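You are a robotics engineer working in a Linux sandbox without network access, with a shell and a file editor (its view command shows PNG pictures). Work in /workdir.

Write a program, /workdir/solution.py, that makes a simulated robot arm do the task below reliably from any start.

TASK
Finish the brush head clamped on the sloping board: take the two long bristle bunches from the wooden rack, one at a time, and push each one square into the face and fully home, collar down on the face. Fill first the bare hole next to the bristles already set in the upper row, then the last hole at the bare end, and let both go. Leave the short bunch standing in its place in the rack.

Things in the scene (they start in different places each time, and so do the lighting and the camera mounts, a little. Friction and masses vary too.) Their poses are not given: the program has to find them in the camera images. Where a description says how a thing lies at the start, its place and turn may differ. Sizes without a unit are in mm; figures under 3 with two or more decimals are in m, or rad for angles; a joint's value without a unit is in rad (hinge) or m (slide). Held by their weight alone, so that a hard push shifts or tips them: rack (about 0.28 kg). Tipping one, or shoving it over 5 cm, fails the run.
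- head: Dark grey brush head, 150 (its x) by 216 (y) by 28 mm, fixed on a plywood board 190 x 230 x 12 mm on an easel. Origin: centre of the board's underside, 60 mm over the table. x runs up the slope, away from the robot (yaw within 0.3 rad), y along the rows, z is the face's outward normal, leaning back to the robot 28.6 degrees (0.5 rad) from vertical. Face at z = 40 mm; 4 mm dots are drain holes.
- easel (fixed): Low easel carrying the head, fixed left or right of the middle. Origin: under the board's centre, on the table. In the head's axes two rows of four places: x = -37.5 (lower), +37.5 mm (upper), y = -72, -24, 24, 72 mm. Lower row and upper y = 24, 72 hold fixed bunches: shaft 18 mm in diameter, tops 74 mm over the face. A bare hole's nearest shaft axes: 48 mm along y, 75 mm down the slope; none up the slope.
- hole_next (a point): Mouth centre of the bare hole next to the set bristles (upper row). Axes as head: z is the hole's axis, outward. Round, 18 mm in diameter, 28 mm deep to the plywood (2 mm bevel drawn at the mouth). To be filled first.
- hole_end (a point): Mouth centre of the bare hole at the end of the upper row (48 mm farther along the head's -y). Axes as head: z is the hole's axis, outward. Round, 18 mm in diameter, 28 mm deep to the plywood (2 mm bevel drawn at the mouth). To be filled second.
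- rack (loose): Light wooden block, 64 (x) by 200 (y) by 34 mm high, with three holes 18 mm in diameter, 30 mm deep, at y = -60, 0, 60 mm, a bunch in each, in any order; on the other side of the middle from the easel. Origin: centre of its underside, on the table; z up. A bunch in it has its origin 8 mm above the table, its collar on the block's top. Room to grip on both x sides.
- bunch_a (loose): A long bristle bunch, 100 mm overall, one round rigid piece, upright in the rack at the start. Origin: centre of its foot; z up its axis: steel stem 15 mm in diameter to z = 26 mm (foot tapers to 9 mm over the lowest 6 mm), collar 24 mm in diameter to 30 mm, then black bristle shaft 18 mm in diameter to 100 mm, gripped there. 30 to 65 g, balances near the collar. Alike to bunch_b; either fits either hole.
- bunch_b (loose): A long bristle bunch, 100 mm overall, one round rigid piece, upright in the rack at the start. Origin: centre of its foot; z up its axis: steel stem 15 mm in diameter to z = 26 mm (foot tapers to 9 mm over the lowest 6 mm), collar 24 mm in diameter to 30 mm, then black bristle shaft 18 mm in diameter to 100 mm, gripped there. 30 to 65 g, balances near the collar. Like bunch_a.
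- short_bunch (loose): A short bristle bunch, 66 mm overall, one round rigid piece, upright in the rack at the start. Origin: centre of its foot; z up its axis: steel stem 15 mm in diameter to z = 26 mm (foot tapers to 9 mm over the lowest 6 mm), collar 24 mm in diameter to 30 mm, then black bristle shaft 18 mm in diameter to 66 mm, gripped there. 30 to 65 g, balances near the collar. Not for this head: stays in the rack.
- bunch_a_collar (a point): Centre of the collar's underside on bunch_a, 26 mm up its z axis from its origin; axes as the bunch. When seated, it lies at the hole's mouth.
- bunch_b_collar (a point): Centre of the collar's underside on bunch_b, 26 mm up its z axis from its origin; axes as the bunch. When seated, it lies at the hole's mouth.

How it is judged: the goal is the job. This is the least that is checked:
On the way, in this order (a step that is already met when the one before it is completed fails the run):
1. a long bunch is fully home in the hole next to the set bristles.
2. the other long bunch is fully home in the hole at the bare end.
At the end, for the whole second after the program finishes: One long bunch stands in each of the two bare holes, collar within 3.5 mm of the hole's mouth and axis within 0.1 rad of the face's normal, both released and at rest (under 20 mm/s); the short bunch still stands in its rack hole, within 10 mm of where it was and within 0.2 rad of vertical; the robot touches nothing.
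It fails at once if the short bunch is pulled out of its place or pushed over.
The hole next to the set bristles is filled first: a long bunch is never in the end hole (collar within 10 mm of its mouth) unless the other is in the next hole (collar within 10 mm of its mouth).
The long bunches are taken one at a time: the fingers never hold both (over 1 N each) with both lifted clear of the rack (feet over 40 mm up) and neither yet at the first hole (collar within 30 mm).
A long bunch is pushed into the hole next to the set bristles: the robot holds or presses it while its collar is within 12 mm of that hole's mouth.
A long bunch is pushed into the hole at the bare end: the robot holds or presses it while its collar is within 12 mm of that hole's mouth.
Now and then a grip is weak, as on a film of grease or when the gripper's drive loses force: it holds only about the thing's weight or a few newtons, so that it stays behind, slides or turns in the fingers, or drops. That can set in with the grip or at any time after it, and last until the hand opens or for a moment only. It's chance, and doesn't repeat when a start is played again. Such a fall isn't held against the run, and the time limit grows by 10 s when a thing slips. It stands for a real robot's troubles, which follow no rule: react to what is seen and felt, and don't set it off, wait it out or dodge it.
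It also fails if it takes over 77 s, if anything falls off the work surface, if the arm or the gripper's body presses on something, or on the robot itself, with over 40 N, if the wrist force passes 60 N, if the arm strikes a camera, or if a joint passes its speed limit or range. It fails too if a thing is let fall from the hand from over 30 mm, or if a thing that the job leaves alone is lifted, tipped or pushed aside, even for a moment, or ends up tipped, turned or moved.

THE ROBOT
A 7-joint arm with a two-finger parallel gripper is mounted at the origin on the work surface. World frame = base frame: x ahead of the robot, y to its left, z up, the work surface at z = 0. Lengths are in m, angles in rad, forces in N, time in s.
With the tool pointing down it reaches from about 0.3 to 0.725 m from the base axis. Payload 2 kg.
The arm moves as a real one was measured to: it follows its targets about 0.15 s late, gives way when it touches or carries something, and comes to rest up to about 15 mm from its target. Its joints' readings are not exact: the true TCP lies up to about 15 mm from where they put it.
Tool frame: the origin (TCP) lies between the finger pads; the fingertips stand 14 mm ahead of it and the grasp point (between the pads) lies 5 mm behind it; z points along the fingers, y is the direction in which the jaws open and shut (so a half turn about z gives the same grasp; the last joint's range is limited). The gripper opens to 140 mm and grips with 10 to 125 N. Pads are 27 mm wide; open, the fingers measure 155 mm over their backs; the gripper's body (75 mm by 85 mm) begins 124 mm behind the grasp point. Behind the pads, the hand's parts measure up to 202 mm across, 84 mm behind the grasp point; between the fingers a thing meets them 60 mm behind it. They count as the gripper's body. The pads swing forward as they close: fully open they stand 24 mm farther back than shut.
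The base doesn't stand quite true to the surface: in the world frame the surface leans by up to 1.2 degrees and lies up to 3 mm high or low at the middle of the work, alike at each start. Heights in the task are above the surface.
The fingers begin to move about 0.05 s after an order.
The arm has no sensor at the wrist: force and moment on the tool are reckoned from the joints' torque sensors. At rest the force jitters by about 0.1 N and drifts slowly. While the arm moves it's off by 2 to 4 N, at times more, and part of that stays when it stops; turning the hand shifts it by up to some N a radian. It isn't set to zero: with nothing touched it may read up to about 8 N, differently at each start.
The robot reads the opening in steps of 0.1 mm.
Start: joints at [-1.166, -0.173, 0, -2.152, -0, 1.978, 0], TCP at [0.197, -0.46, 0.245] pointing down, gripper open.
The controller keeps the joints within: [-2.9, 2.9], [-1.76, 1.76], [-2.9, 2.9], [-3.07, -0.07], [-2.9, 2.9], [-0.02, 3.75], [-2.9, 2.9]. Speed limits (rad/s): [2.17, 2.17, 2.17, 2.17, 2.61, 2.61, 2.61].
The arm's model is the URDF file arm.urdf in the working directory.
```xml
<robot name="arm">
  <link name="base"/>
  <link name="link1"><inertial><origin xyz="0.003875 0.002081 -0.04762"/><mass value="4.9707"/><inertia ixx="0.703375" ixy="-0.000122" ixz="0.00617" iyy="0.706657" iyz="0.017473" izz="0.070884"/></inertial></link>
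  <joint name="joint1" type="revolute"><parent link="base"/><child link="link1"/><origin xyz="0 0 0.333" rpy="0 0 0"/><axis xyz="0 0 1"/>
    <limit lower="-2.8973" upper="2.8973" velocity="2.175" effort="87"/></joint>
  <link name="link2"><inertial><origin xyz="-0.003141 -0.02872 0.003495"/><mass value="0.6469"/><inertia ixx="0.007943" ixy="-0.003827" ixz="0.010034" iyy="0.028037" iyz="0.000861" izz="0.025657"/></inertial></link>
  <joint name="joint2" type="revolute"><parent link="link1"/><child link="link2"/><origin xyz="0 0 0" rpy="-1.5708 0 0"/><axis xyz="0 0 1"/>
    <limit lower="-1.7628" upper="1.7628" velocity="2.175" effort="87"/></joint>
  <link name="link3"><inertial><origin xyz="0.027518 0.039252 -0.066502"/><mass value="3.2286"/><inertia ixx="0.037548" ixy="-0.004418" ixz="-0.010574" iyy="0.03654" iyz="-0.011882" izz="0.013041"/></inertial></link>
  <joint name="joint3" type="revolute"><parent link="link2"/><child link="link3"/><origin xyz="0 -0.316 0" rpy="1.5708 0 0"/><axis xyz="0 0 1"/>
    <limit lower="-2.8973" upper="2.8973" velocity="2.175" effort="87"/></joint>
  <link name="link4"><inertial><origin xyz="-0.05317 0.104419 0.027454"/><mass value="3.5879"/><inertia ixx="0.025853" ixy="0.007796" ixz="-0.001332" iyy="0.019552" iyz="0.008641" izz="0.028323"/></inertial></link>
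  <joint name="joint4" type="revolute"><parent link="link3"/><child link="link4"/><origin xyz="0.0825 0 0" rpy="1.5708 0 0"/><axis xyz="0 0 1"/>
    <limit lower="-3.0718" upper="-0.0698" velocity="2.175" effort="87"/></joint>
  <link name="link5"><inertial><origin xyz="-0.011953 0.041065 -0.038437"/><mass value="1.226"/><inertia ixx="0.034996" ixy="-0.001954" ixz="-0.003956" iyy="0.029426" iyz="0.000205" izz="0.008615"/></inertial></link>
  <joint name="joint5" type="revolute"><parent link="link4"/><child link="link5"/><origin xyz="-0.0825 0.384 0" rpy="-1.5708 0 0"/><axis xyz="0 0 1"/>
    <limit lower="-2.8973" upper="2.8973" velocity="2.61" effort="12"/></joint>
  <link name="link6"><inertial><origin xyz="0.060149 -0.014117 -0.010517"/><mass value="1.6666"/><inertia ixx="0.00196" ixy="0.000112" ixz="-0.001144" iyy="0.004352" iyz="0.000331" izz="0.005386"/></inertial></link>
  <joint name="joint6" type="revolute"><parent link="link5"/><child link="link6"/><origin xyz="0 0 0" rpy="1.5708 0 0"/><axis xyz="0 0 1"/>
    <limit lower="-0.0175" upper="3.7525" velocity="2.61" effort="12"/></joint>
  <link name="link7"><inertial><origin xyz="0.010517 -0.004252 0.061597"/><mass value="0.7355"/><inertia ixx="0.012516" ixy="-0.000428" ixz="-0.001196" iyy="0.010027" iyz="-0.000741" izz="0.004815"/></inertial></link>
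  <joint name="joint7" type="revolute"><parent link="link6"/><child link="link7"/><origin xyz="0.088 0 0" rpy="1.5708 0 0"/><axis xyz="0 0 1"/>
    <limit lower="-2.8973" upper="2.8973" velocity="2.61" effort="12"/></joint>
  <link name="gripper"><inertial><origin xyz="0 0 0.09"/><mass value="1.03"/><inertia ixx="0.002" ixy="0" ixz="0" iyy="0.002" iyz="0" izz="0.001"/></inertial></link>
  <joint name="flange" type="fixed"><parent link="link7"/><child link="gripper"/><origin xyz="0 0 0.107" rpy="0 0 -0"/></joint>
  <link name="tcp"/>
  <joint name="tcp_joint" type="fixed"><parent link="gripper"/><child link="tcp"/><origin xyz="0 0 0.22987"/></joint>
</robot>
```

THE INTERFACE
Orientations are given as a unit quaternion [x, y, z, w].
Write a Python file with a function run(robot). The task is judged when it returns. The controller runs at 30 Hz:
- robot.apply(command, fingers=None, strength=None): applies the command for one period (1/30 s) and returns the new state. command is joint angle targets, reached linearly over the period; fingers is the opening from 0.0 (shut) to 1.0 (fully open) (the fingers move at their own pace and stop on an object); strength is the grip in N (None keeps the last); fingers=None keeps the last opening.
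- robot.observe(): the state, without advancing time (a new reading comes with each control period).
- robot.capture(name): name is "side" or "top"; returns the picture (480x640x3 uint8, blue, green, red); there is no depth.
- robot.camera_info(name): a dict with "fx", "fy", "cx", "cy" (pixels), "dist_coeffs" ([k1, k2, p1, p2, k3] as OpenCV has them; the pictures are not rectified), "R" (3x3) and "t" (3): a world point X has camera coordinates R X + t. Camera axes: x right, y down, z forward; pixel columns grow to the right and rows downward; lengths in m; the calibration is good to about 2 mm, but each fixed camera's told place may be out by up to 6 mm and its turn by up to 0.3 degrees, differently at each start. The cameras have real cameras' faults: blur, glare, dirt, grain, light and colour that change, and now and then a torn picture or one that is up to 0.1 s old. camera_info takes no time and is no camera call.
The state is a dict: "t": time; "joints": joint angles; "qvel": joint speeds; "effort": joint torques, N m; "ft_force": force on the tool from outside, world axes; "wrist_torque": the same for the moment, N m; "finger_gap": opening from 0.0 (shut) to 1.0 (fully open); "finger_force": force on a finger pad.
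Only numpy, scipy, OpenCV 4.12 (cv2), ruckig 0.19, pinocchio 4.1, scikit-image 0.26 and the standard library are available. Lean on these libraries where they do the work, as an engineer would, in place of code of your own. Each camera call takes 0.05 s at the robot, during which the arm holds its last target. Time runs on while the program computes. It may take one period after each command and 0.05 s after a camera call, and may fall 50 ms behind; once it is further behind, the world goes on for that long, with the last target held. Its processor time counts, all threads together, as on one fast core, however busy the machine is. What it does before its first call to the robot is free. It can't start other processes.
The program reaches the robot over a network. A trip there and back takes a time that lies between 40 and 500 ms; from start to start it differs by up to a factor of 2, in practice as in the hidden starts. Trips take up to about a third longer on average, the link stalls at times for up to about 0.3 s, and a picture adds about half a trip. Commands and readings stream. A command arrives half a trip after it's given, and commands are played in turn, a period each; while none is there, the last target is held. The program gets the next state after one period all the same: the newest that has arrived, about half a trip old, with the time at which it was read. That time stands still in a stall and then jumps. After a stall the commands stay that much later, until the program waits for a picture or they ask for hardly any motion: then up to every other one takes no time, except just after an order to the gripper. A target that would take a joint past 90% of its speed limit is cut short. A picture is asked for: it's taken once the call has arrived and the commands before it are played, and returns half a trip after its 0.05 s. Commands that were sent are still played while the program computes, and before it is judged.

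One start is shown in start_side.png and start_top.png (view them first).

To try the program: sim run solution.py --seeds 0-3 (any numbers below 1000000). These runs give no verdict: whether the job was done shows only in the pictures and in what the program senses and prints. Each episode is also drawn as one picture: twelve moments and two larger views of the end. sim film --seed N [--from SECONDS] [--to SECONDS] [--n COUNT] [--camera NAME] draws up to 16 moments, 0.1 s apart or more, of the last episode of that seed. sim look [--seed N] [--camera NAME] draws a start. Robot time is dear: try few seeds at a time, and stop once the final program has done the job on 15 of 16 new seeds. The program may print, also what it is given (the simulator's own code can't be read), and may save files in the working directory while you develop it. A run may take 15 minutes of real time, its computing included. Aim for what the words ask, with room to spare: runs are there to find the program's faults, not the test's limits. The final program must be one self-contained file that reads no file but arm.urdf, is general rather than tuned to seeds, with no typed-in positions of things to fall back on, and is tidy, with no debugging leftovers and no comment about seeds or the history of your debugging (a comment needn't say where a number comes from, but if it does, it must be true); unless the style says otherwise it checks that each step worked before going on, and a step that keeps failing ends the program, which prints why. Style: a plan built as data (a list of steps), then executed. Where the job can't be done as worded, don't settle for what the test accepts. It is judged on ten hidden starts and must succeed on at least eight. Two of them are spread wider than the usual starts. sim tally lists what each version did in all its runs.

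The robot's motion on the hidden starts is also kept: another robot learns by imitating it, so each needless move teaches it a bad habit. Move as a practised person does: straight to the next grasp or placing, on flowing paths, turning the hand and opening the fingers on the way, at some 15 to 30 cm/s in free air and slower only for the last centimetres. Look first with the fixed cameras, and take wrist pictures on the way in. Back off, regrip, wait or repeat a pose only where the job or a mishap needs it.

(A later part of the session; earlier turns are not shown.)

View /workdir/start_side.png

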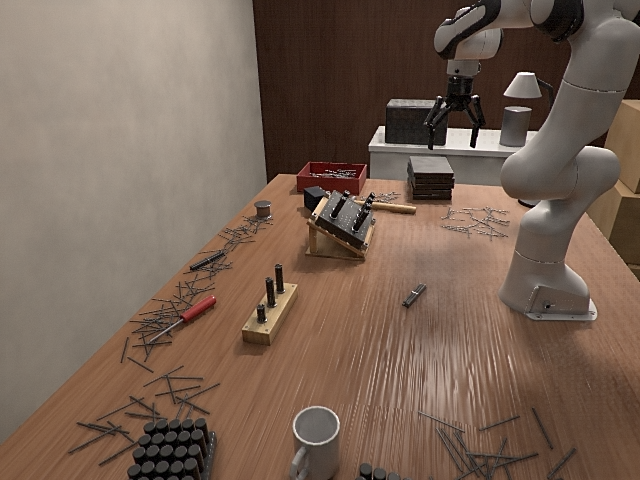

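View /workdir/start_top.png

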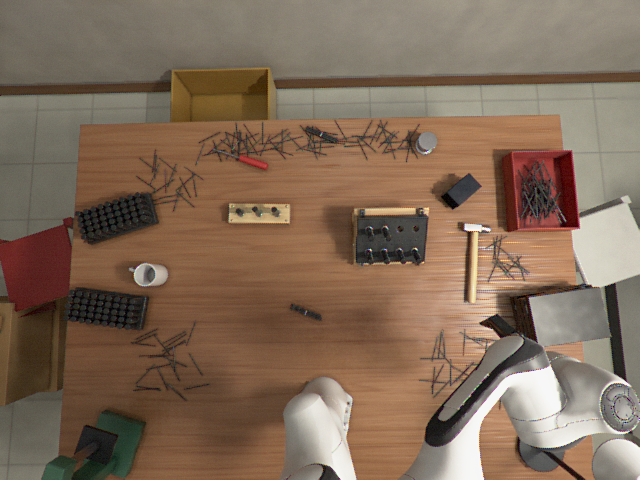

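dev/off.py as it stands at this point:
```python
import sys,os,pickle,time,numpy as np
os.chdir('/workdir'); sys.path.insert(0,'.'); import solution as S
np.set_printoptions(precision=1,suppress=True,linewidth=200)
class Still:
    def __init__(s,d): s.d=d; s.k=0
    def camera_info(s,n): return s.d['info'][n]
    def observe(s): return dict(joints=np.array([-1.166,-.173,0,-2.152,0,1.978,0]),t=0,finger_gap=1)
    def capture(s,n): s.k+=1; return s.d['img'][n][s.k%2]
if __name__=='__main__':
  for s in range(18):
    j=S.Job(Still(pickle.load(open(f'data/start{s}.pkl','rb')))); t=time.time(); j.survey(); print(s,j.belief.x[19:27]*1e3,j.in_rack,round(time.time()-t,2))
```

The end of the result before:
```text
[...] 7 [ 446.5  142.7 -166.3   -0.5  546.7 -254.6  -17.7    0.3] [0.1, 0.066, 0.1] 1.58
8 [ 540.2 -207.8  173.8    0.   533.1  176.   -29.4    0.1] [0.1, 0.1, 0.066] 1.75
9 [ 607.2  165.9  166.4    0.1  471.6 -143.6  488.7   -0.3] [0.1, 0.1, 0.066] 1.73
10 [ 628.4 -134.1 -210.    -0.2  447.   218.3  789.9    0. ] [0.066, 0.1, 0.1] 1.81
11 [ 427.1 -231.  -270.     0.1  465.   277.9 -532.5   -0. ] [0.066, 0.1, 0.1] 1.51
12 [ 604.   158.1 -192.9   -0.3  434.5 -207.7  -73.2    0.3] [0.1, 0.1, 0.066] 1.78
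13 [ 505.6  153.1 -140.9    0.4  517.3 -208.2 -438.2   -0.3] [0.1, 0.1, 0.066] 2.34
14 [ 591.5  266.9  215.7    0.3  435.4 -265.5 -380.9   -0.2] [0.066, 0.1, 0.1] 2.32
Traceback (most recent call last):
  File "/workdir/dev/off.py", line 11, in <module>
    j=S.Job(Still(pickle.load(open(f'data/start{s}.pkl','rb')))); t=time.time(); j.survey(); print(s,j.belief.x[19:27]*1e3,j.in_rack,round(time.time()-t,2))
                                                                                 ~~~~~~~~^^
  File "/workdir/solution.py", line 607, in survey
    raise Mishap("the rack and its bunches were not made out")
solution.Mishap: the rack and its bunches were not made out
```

```bash
cd /workdir; wc -l solution.py; sim run rec.py --seeds 0-1
```

```text
730 solution.py
seed 0: ran (26.92 s, 0.42 s of it while the program computed)
  peaks (forces smoothed over 0.04 s; joint_speed as a share of its limit): {'wrist_N': 21.17, 'joint_speed': 0.56}
  printed:
    seat [ 1.2  0.6 -3.  -3.6  1.9] 14 20.94011294380712
    seat [ 1.1  0.5 -3.6 -4.1  3.4] 21 21.024319447832415
    survey:1.1 fetch0:5.2 carry0:3.4 seat0:2.9 release0:0.2 fetch1:4.0 carry1:3.8 seat1:3.1 release1:0.2 withdraw:1.7
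    survey[ 0.6 -1.4  1.1  1.9] survey[ 0.1 -0.4 -0.3 -0.7] fetch0[-0.2 -1.8] fetch0[ 0.1  0.9 -0.5  1. ] fetch0[-0.1 -0.8  0.   0.3 -0.2] carry0[-0.7  0.7] carry0[-0.7 -0.6 -0.4 -0.3] fetch1[ 0.3 -0.6  0.4 -1.1 -0.7] carry1[-0.   0.3] carry1[-0.7  0.2 -0.4  0.4] withdraw[0.  0.1] withdraw[ 0.1 -0.4  0.3 -0.2]
    key 115287845
seed 1: ran (26.42 s, 0.51 s of it while the program computed)
  peaks (forces smoothed over 0.04 s; joint_speed as a share of its limit): {'wrist_N': 17.67, 'joint_speed': 0.41}
  printed:
    seat [-0.7  0.   0.5  0.2  0.2] 9 12.9544049738913
    seat [  0.9  -7.9 -13.7  -0.3  19. ] 74 0.07060380841789432
    survey:1.5 fetch0:4.6 carry0:3.0 seat0:2.7 release0:0.2 fetch1:3.5 carry1:3.1 seat1:4.9 release1:0.3 withdraw:1.4
    survey[-1.2  0.6 -0.2 -1.5] survey[ 0.2  0.2 -0.1  0.3] fetch0[-2.6  0.9] fetch0[0.4 1.3 0.3 1.3] fetch0[-0.8 -0.9  0.5  0.5 -0.1] carry0[-0.1  0.1] carry0[ 0.3 -0.5  0.3 -0.5] fetch1[-0.6 -0.6  1.   0.5 -0.8] carry1[-0.  0.] carry1[ 0.3 -0.5  0.3 -0.5] withdraw[-0. -0.] withdraw[0.  0.  0.1 0.1]
    key 138348972
seed 0 drawn, picture: /workdir/pics/film_24_0.png
seed 1 drawn, picture: /workdir/pics/film_24_1.png
2 run
```

View /workdir/pics/film_24_1.png

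```bash
cd /workdir; cat > dev/tr.py <<'E'
from off import *
def load(k): return pickle.load(open(f'data/r_{k}.pkl','rb'))
def belief(d,x):
    b=S.Belief(Still(d)); b.x=x; return b
if __name__=='__main__':
    d=load(sys.argv[1]); steps=sys.argv[2].split(','); ev=int(sys.argv[3])
    for i,(c,st,q,step,x,f) in enumerate(d['log']):
        if step in steps and i%ev==0:
            b=belief(d,x); h=int(step[-1]) if step[-1].isdigit() else 1
            ref=b.thing('head')*S.frame(position=(*S.HOLES[h],S.FACE-S.STEM)) if step[:4] in('seat','rele') else S.frame()
            p=lambda q:(ref.inverse()*b.link(q)*b.grip()).translation*1e3
            print(i,step,'%.2f'%st['t'],p(q),p(st['joints']),'F',st['ft_force']@ref.rotation,'gap %.1f ff %.1f'%(st['finger_gap']*140,st['finger_force']),np.round(f*140))
E
python3 dev/tr.py 138348972 fetch1,carry1,seat1 4; echo; python3 dev/tr.py 115287845 seat0,release0 2
```

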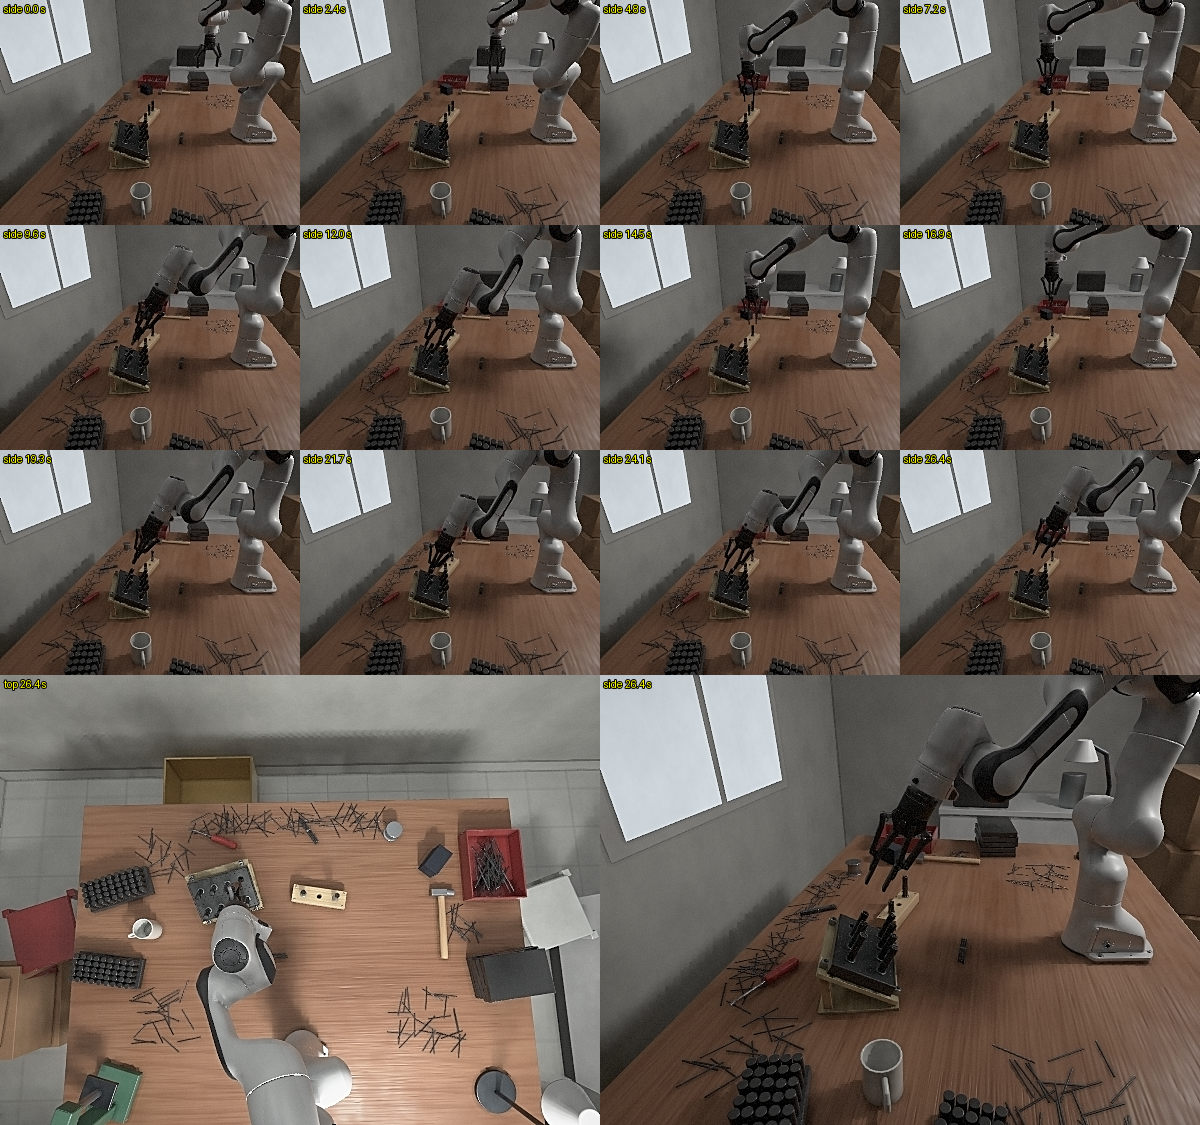

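```text
296 fetch1 12.04 [605.8 253.5  87.7] [606.3 253.3  87. ] F [-1.3 -3.5 -0.2] gap 38.0 ff 0.0 38.0
300 fetch1 12.18 [603.3 252.9  92.2] [606.8 252.9  87.1] F [-1.2 -3.3 -0.1] gap 38.0 ff 0.0 38.0
304 fetch1 12.30 [595.4 251.1 106.8] [607.2 253.2  88.5] F [-1.  -3.2 -0.3] gap 38.0 ff 0.0 38.0
308 fetch1 12.44 [581.7 247.9 132.1] [602.9 252.9 100.6] F [-1.4 -2.6 -0.7] gap 38.0 ff 0.0 38.0
312 fetch1 12.57 [564.8 242.9 163. ] [589.7 250.8 124.9] F [-1.4 -0.2 -1.4] gap 38.0 ff 0.0 38.0
316 fetch1 12.71 [553.4 226.4 182.8] [570.9 246.3 157.8] F [-1.7 -1.4 -0.8] gap 38.0 ff 0.0 38.0
320 fetch1 12.84 [550.4 193.3 185.5] [554.3 233.4 182.4] F [-2.1  0.6  1.5] gap 38.0 ff 0.0 38.0
324 fetch1 12.97 [549.5 156.1 184. ] [549.  200.6 185.8] F [-1.5 -1.1  1. ] gap 38.0 ff 0.0 38.0
328 fetch1 13.11 [548.5 118.9 182.7] [549.7 159.6 182.6] F [-0.9 -2.2 -1.2] gap 38.0 ff 0.0 38.0
332 fetch1 13.24 [547.5  81.7 181.4] [548.5 122.7 183.3] F [ 0.1 -0.2 -0.7] gap 38.0 ff 0.0 38.0
336 fetch1 13.38 [546.4  44.4 180.4] [547.3  86.4 182.8] F [-0.6 -1.6  0. ] gap 38.0 ff 0.0 38.0
340 fetch1 13.51 [545.3   7.2 179.4] [546.8  49.3 180.6] F [-0.6 -0.7  1. ] gap 38.0 ff 0.0 38.0
344 fetch1 13.64 [544.2 -30.1 178.6] [546.3  11.9 179. ] F [-0.5 -1.4 -0.6] gap 38.0 ff 0.0 38.0
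348 fetch1 13.76 [543.  -67.4 177.9] [545.5 -19.4 178.4] F [ 0.2 -0.  -1.7] gap 38.0 ff 0.0 38.0
352 fetch1 13.90 [ 541.9 -103.5  176.2] [544.2 -59.2 178. ] F [-1.7 -0.1 -1.3] gap 38.0 ff 0.0 38.0
356 fetch1 14.03 [ 541.3 -126.5  161.6] [542.9 -96.8 177.4] F [-1.2 -1.3  0.6] gap 38.0 ff 0.0 38.0
360 fetch1 14.18 [ 541.6 -131.1  128.6] [ 542.  -126.5  166.8] F [ 1.4 -3.   2.7] gap 38.0 ff 0.0 38.0
364 fetch1 14.31 [ 542.  -131.5   91.5] [ 539.7 -131.6  135. ] F [-0.2 -2.1  0.7] gap 38.0 ff 0.0 38.0
368 fetch1 14.44 [ 542.3 -131.7   59.3] [ 541.2 -131.7   96.1] F [-1.2 -1.2 -1.4] gap 38.0 ff 0.0 38.0
372 fetch1 14.56 [ 542.5 -131.9   38.6] [ 542.1 -132.2   66.2] F [ 0.2 -0.6 -0.8] gap 38.0 ff 0.0 38.0
376 fetch1 14.71 [ 542.7 -132.    28.2] [ 543.1 -132.5   40.4] F [ 0.7 -1.4 -0.2] gap 38.0 ff 0.0 38.0
380 fetch1 14.84 [ 542.8 -132.    19.6] [ 543.6 -132.5   29.8] F [ 0.  -0.4 -0.1] gap 38.0 ff 0.0 38.0
384 fetch1 14.96 [ 542.9 -132.1   10.2] [ 543.4 -132.4   23.3] F [-1.1 -1.3  1.3] gap 38.0 ff 0.0 38.0
388 fetch1 15.11 [ 542.9 -132.1    7.1] [ 543.1 -132.4   11.5] F [-0.9 -4.   1.3] gap 38.0 ff 0.0 38.0
392 fetch1 15.23 [ 542.9 -132.1    7.1] [ 543.3 -132.5    6.1] F [-0.3 -2.  -1.3] gap 38.0 ff 0.0 0.0
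396 fetch1 15.38 [ 542.9 -132.1    7.1] [ 543.6 -132.6    6.1] F [-0.3 -1.9 -0.5] gap 32.1 ff 0.0 0.0
400 carry1 15.50 [ 542.7 -131.5    8.3] [ 544.  -132.1    7.2] F [-0.3 -2.4 -0.1] gap 16.7 ff 48.6 0.0
404 carry1 15.64 [ 542.7 -131.5   13.4] [ 544.  -132.1    7.2] F [-0.4 -2.4 -0.1] gap 16.6 ff 50.3 0.0
408 carry1 15.78 [ 542.5 -131.4   27.4] [ 544.1 -132.2    7.3] F [-0.8 -2.  -2.2] gap 17.8 ff 5.2 0.0
412 carry1 15.91 [ 542.3 -131.2   48.3] [ 544.7 -132.4   13.8] F [-1.7 -0.6 -4. ] gap 17.8 ff 3.9 0.0
416 carry1 16.04 [ 541.9 -130.9   80.3] [ 544.5 -132.6   31.7] F [-1.7 -2.3 -1.7] gap 17.8 ff 2.7 0.0
420 carry1 16.17 [ 541.5 -130.6  117.4] [ 543.9 -132.8   56.2] F [-0.4 -0.8 -2.3] gap 17.5 ff 4.1 0.0
424 carry1 16.31 [ 541.2 -129.8  154.2] [ 543.1 -132.3   94.5] F [ 0.3 -1.3 -2.2] gap 0.0 ff 0.0 0.0
428 carry1 16.43 [ 541.2 -124.1  185.5] [ 542.5 -131.2  130.3] F [-0.2 -1.5 -0.6] gap 0.0 ff 0.0 0.0
432 carry1 16.57 [ 542.1 -106.9  204.2] [ 542.2 -129.   167.8] F [-0.3 -2.1  0.2] gap 0.0 ff 0.0 0.0
436 carry1 16.71 [544.  -77.5 209.5] [ 542.9 -119.5  194.7] F [-0.3 -3.6  1.5] gap 0.0 ff 0.0 0.0
440 carry1 16.83 [546.4 -41.6 207.8] [542.2 -98.2 207.4] F [-0.8 -2.4  1.2] gap 0.0 ff 0.0 0.0
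444 carry1 16.98 [548.9  -4.6 205. ] [544.3 -62.5 208.7] F [-1.1 -3.6  0.2] gap 0.0 ff 0.0 0.0
448 carry1 17.11 [551.3  32.4 202.5] [547.7 -25.6 205.3] F [-0.5 -1.6 -0.4] gap 0.0 ff 0.0 0.0
452 carry1 17.24 [553.7  69.4 200.1] [550.5  11.  202.9] F [-1.2 -2.9 -0.2] gap 0.0 ff 0.0 0.0
456 carry1 17.38 [556.  106.4 197.9] [553.   48.1 200.7] F [-0.6 -2.8 -0.5] gap 0.0 ff 0.0 0.0
460 carry1 17.50 [558.3 142.6 195.9] [555.1  84.1 198.5] F [-0.9 -3.6 -1.4] gap 0.0 ff 0.0 0.0
464 carry1 17.64 [560.  171.5 194.4] [557.6 122.7 196. ] F [-1.6 -2.4 -0.6] gap 0.0 ff 0.0 0.0
468 carry1 17.77 [561.  188.3 193.6] [559.5 157.4 194.1] F [-1.5 -0.1 -0. ] gap 0.0 ff 0.0 0.0
472 carry1 17.90 [561.3 193.5 193.4] [560.  180.1 193.6] F [-1.9 -1.9 -0.3] gap 0.0 ff 0.0 0.0
476 carry1 18.03 [561.3 193.8 193.4] [561.  191.5 193.6] F [-2.8 -1.  -0.8] gap 0.0 ff 0.0 0.0
480 carry1 18.18 [561.3 193.8 193.4] [561.8 193.4 192.9] F [-1.7 -3.3  0. ] gap 0.0 ff 0.0 0.0
484 seat1 18.64 [ -0.    0.  119.5] [  0.2  -0.4 119.7] F [-2.4 -3.   1.9] gap 0.0 ff 0.0 0.0
488 seat1 18.78 [ -0.    0.  109.5] [  0.2  -0.3 119.1] F [-2.9 -2.8  2.2] gap 0.0 ff 0.0 0.0
492 seat1 18.91 [-0.   0.  93.9] [ -0.    0.5 112.7] F [-2.  -3.1  2.9] gap 0.0 ff 0.0 0.0
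496 seat1 19.05 [-0.   0.  77.9] [-0.8 -0.2 95.9] F [-2.6 -2.3  0.3] gap 0.0 ff 0.0 0.0
500 seat1 19.18 [-0.   0.  61.9] [-0.3 -1.1 80.6] F [-1.5 -2.1  2.4] gap 0.0 ff 0.0 0.0
504 seat1 19.31 [-0.   0.  45.9] [ 0.2 -1.2 64.8] F [-1.1 -1.3  0.1] gap 0.0 ff 0.0 0.0
508 seat1 19.45 [ 0.  -0.  32.9] [ 0.2 -1.1 48.1] F [-2.5 -2.8  1.7] gap 0.0 ff 0.0 0.0
512 seat1 19.58 [-0.   0.  29.9] [ 0.1 -1.  33.5] F [-2.3 -2.2  0.5] gap 0.0 ff 0.0 0.0
516 seat1 19.71 [ 0.  -0.  32.3] [ 0.6 -1.  27.8] F [-3.1 -1.3  1.3] gap 0.0 ff 0.0 0.0
520 seat1 19.84 [ 0.  -0.  31.1] [ 2.1 -1.  29. ] F [-3.7 -2.2  1.3] gap 0.0 ff 0.0 0.0
524 seat1 19.98 [ 0.  -0.  25.9] [ 2.5 -1.  29.6] F [-3.4 -2.2  1. ] gap 0.0 ff 0.0 0.0
528 seat1 20.11 [ 0.  -0.  20.6] [-0.1 -1.  27.1] F [-2.9 -1.8  0.3] gap 0.0 ff 0.0 0.0
532 seat1 20.25 [ 0.  -0.  15.2] [-1.2 -0.3 22.3] F [-3.2 -1.8  1.2] gap 0.0 ff 0.0 0.0
536 seat1 20.38 [ 0.  -0.   9.9] [-0.9 -0.4 16.4] F [-1.6 -0.9  0.2] gap 0.0 ff 0.0 0.0
540 seat1 20.52 [ 0.  -0.   4.6] [-0.6 -0.7 10.3] F [-1.7 -1.9  1.5] gap 0.0 ff 0.0 0.0
544 seat1 20.64 [ 0.  -0.   0.4] [-0.3 -0.7  5.1] F [-1.7 -3.4  2.5] gap 0.0 ff 0.0 0.0
548 seat1 20.77 [ 0.  -0.   0.3] [-0.2 -0.6  0.2] F [-2.4 -2.5  2.7] gap 0.0 ff 0.0 0.0
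552 seat1 20.92 [ 0.  -0.   0.1] [ 0.1 -0.6 -1.1] F [-2.7 -2.6  2. ] gap 0.0 ff 0.0 0.0
556 seat1 21.03 [ 0. -0.  0.] [-0.6 -0.7 -1.8] F [-2.3 -2.4  2.7] gap 0.0 ff 0.0 0.0
560 seat1 21.18 [ 0. -0.  0.] [-8.3 -1.1 -8.9] F [-0.5 -3.  -0.5] gap 0.0 ff 0.0 0.0
564 seat1 21.31 [-0. -0.  0.] [-10.8  -0.9 -14.3] F [-5.  -2.2 19.5] gap 0.0 ff 11.3 0.0
568 seat1 21.45 [ 0. -0.  0.] [ -9.2  -0.9 -13.9] F [-1.9 -0.8  1.2] gap -0.0 ff 0.0 0.0
572 seat1 21.57 [-0.  0.  0.] [ -8.1  -0.9 -13.6] F [-1.4 -0.7  1.3] gap -0.0 ff 0.0 0.0
576 seat1 21.71 [-0. -0.  0.] [ -8.   -0.9 -13.6] F [-1.6 -0.8  1.2] gap -0.0 ff 0.0 0.0
580 seat1 21.85 [ 0. -0.  0.] [ -8.1  -0.9 -13.7] F [-1.3 -0.7  1.2] gap -0.0 ff 0.0 0.0
584 seat1 21.98 [0. 0. 0.] [ -8.1  -0.9 -13.7] F [-1.5 -0.8  1.2] gap -0.0 ff 0.0 0.0
588 seat1 22.11 [ 0. -0.  0.] [ -8.1  -0.9 -13.7] F [-1.4 -0.8  1.2] gap -0.0 ff 0.0 0.0
592 seat1 22.25 [-0. -0.  0.] [ -8.1  -0.9 -13.7] F [-1.4 -0.8  1.2] gap -0.0 ff 0.0 0.0
596 seat1 22.38 [-0. -0.  0.] [ -8.1  -0.9 -13.7] F [-1.4 -0.9  1.3] gap -0.0 ff 0.0 0.0
600 seat1 22.51 [-0. -0.  0.] [ -8.1  -0.9 -13.7] F [-1.4 -0.8  1.3] gap -0.0 ff 0.0 0.0
604 seat1 22.64 [-0. -0.  0.] [ -8.1  -0.9 -13.7] F [-1.4 -0.8  1.3] gap -0.0 ff 0.0 0.0
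608 seat1 22.77 [ 0. -0.  0.] [ -8.1  -0.9 -13.7] F [-1.3 -0.8  1.3] gap -0.0 ff 0.0 0.0
612 seat1 22.92 [-0. -0.  0.] [ -8.1  -0.9 -13.7] F [-1.3 -0.7  1.3] gap -0.0 ff 0.0 0.0
616 seat1 23.05 [ 0. -0.  0.] [ -8.1  -0.9 -13.7] F [-1.3 -0.6  1.4] gap -0.0 ff 0.0 0.0
620 seat1 23.18 [ 0. -0.  0.] [ -8.1  -0.9 -13.7] F [-1.3 -0.6  1.4] gap -0.0 ff 0.0 0.0
624 seat1 23.32 [-0. -0.  0.] [ -8.1  -0.9 -13.7] F [-1.3 -0.7  1.4] gap -0.0 ff 0.0 0.0

242 seat0 9.82 [  0.4   0.2 120.8] [ -0.2  -1.  119.8] F [ 3.4  1.3 -3. ] gap 16.7 ff 48.5 0.0
244 seat0 9.88 [  0.4   0.2 119.5] [ -0.2  -1.  119.8] F [ 3.4  1.2 -3.1] gap 16.7 ff 48.5 0.0
246 seat0 9.95 [  0.4   0.1 115.7] [ -0.2  -1.  119.7] F [ 3.6  1.1 -2.8] gap 16.7 ff 48.5 0.0
248 seat0 10.02 [  0.3   0.1 109.5] [ -0.4  -1.2 119.1] F [ 2.6  0.5 -1.9] gap 16.7 ff 48.5 0.0
250 seat0 10.08 [  0.2   0.1 101.8] [ -0.5  -1.3 116.3] F [ 2.6  1.8 -0.6] gap 16.7 ff 48.5 0.0
252 seat0 10.15 [ 0.2  0.1 93.8] [ -0.6  -0.7 110.2] F [ 4.1  1.7 -0.9] gap 16.7 ff 48.5 0.0
254 seat0 10.22 [ 0.1  0.  85.8] [ -0.8   0.2 101.9] F [ 2.3 -0.5 -2.9] gap 16.7 ff 48.5 0.0
256 seat0 10.28 [ 0.1  0.  77.8] [-0.8  1.  93. ] F [ 3.2 -0.3 -2.9] gap 16.7 ff 48.5 0.0
258 seat0 10.35 [ 0.   0.  69.8] [-0.7  1.4 84.4] F [ 2.7  0.  -1.4] gap 16.7 ff 48.5 0.0
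260 seat0 10.42 [ 0.   0.  61.8] [-0.7  1.4 75.9] F [ 2.8  1.  -2.1] gap 16.7 ff 48.5 0.0
262 seat0 10.48 [ 0.   0.  53.8] [-1.   1.1 67.7] F [ 2.1  2.2 -2.1] gap 16.7 ff 48.5 0.0
264 seat0 10.55 [ 0.   0.  45.9] [-1.3  0.9 59.6] F [ 1.9  0.8 -1.4] gap 16.7 ff 48.5 0.0
266 seat0 10.62 [ 0.   0.  38.5] [-1.4  0.8 51.8] F [ 2.6  0.8 -1.6] gap 16.7 ff 48.5 0.0
268 seat0 10.68 [ 0.   0.  32.9] [-1.   0.8 44.2] F [ 3.3  0.7 -2.5] gap 16.7 ff 48.5 0.0
270 seat0 10.75 [ 0.   0.  30.1] [-0.6  0.8 36.9] F [ 2.   0.7 -2. ] gap 16.7 ff 48.5 0.0
272 seat0 10.82 [-0.  -0.  29.9] [-0.3  0.9 30.9] F [ 2.9  0.4 -2. ] gap 16.7 ff 48.5 0.0
274 seat0 10.88 [ 0.  0. 31.] [-0.   0.8 27.5] F [ 2.4  1.3 -2.1] gap 16.7 ff 48.5 0.0
276 seat0 10.95 [ 0.   0.  32.3] [ 0.3  0.7 26.9] F [ 2.2  1.2 -2. ] gap 16.7 ff 48.5 0.0
278 seat0 11.02 [ 0.   0.  32.6] [ 1.4  0.5 27.7] F [ 2.2  1.2 -3.2] gap 16.7 ff 48.5 0.0
280 seat0 11.08 [ 0.   0.  31.1] [ 2.6  0.3 28.9] F [ 1.6  0.7 -3.2] gap 16.7 ff 48.5 0.0
282 seat0 11.14 [ 0.   0.  28.5] [ 2.8 -0.  29.4] F [ 1.3  0.2 -2.2] gap 16.7 ff 48.5 0.0
284 seat0 11.22 [ 0.   0.  25.9] [ 2.1  0.  28.9] F [ 1.4 -0.2 -2.9] gap 16.7 ff 48.5 0.0
286 seat0 11.28 [ 0.   0.  23.2] [ 0.1  0.2 27.3] F [ 0.9  0.1 -2.9] gap 16.7 ff 48.5 0.0
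288 seat0 11.35 [ 0.   0.  20.5] [-1.1  0.  25.3] F [ 0.5  0.5 -2.3] gap 16.7 ff 48.5 0.0
290 seat0 11.42 [ 0.   0.  17.9] [-1.4 -0.1 22.9] F [ 1.5  0.3 -2.4] gap 16.7 ff 48.5 0.0
292 seat0 11.48 [ 0.   0.  15.2] [-1.  -0.1 20.4] F [ 1.7  0.1 -2.5] gap 16.7 ff 48.6 0.0
294 seat0 11.55 [ 0.   0.  12.5] [ 0.3 -0.5 17.9] F [ 2.4  1.1 -1.7] gap 16.7 ff 48.6 0.0
296 seat0 11.62 [0.  0.  9.9] [ 1.  -0.7 15.2] F [ 2.7  1.  -1.4] gap 16.7 ff 48.6 0.0
298 seat0 11.68 [0.  0.  7.2] [ 1.1 -0.7 12.2] F [ 3.3  0.6 -1.9] gap 16.7 ff 48.6 0.0
300 seat0 11.75 [0.  0.  4.5] [ 1.1 -0.8  9.2] F [ 3.6  0.1 -2.3] gap 16.7 ff 48.6 0.0
302 seat0 11.82 [0. 0. 2.] [ 1.  -0.9  6.3] F [ 3.5  0.9 -2.8] gap 16.7 ff 48.6 0.0
304 seat0 11.88 [0.  0.  0.3] [ 1.  -0.9  3.6] F [ 4.   0.4 -3. ] gap 16.7 ff 48.6 0.0
306 seat0 11.95 [0. 0. 0.] [ 1.  -1.   0.9] F [ 4.5  1.2 -3.4] gap 16.7 ff 48.6 0.0
308 seat0 12.02 [-0. -0.  0.] [ 1.1 -1.  -1.1] F [ 3.4 -0.4 -4.1] gap 16.7 ff 48.6 0.0
310 seat0 12.08 [ 0. -0.  0.] [ 1.1 -1.  -1.7] F [ 3.3  0.3 -3.6] gap 16.7 ff 48.6 0.0
312 seat0 12.15 [0. 0. 0.] [ 1.1 -1.  -1.7] F [ 3.3  0.3 -3.5] gap 16.7 ff 48.6 0.0
314 seat0 12.22 [-0.  0.  0.] [ 0.8 -0.9 -2. ] F [ 4.4 -0.1 -2.8] gap 16.7 ff 48.6 0.0
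316 seat0 12.28 [-0. -0.  0.] [ 0.5 -1.1 -2.7] F [ 4.8 -0.4 -1.6] gap 16.7 ff 48.6 0.0
318 seat0 12.35 [ 0. -0.  0.] [ 0.6 -1.3 -3. ] F [-0.7  2.8 19.5] gap 16.7 ff 50.6 0.0
320 seat0 12.42 [-0. -0. -0.] [ 0.6 -1.3 -3. ] F [-0.8  2.7 19. ] gap 16.7 ff 50.6 0.0
322 seat0 12.48 [-0. -0. -0.] [ 0.6 -1.3 -3. ] F [-0.6  2.8 19. ] gap 16.7 ff 50.6 0.0
324 seat0 12.55 [-0. -0. -0.] [ 0.6 -1.3 -3. ] F [-0.6  2.8 18.9] gap 16.7 ff 50.6 0.0
326 seat0 12.62 [-0. -0. -0.] [ 0.6 -1.3 -3. ] F [-0.6  2.8 18.9] gap 16.7 ff 50.6 0.0
328 release0 12.68 [-0. -0. -0.] [ 0.7 -1.3 -3. ] F [-0.6  2.3 15.4] gap 16.7 ff 50.6 38.0
330 release0 12.75 [-0. -0. -0.] [ 0.8 -1.3 -2.9] F [-0.2  1.7  9.9] gap 16.7 ff 50.1 38.0
332 release0 12.82 [-0. -0. -0.] [ 0.8 -1.3 -2.9] F [ 2.8  1.8 -2.1] gap 28.6 ff 0.0 38.0
```

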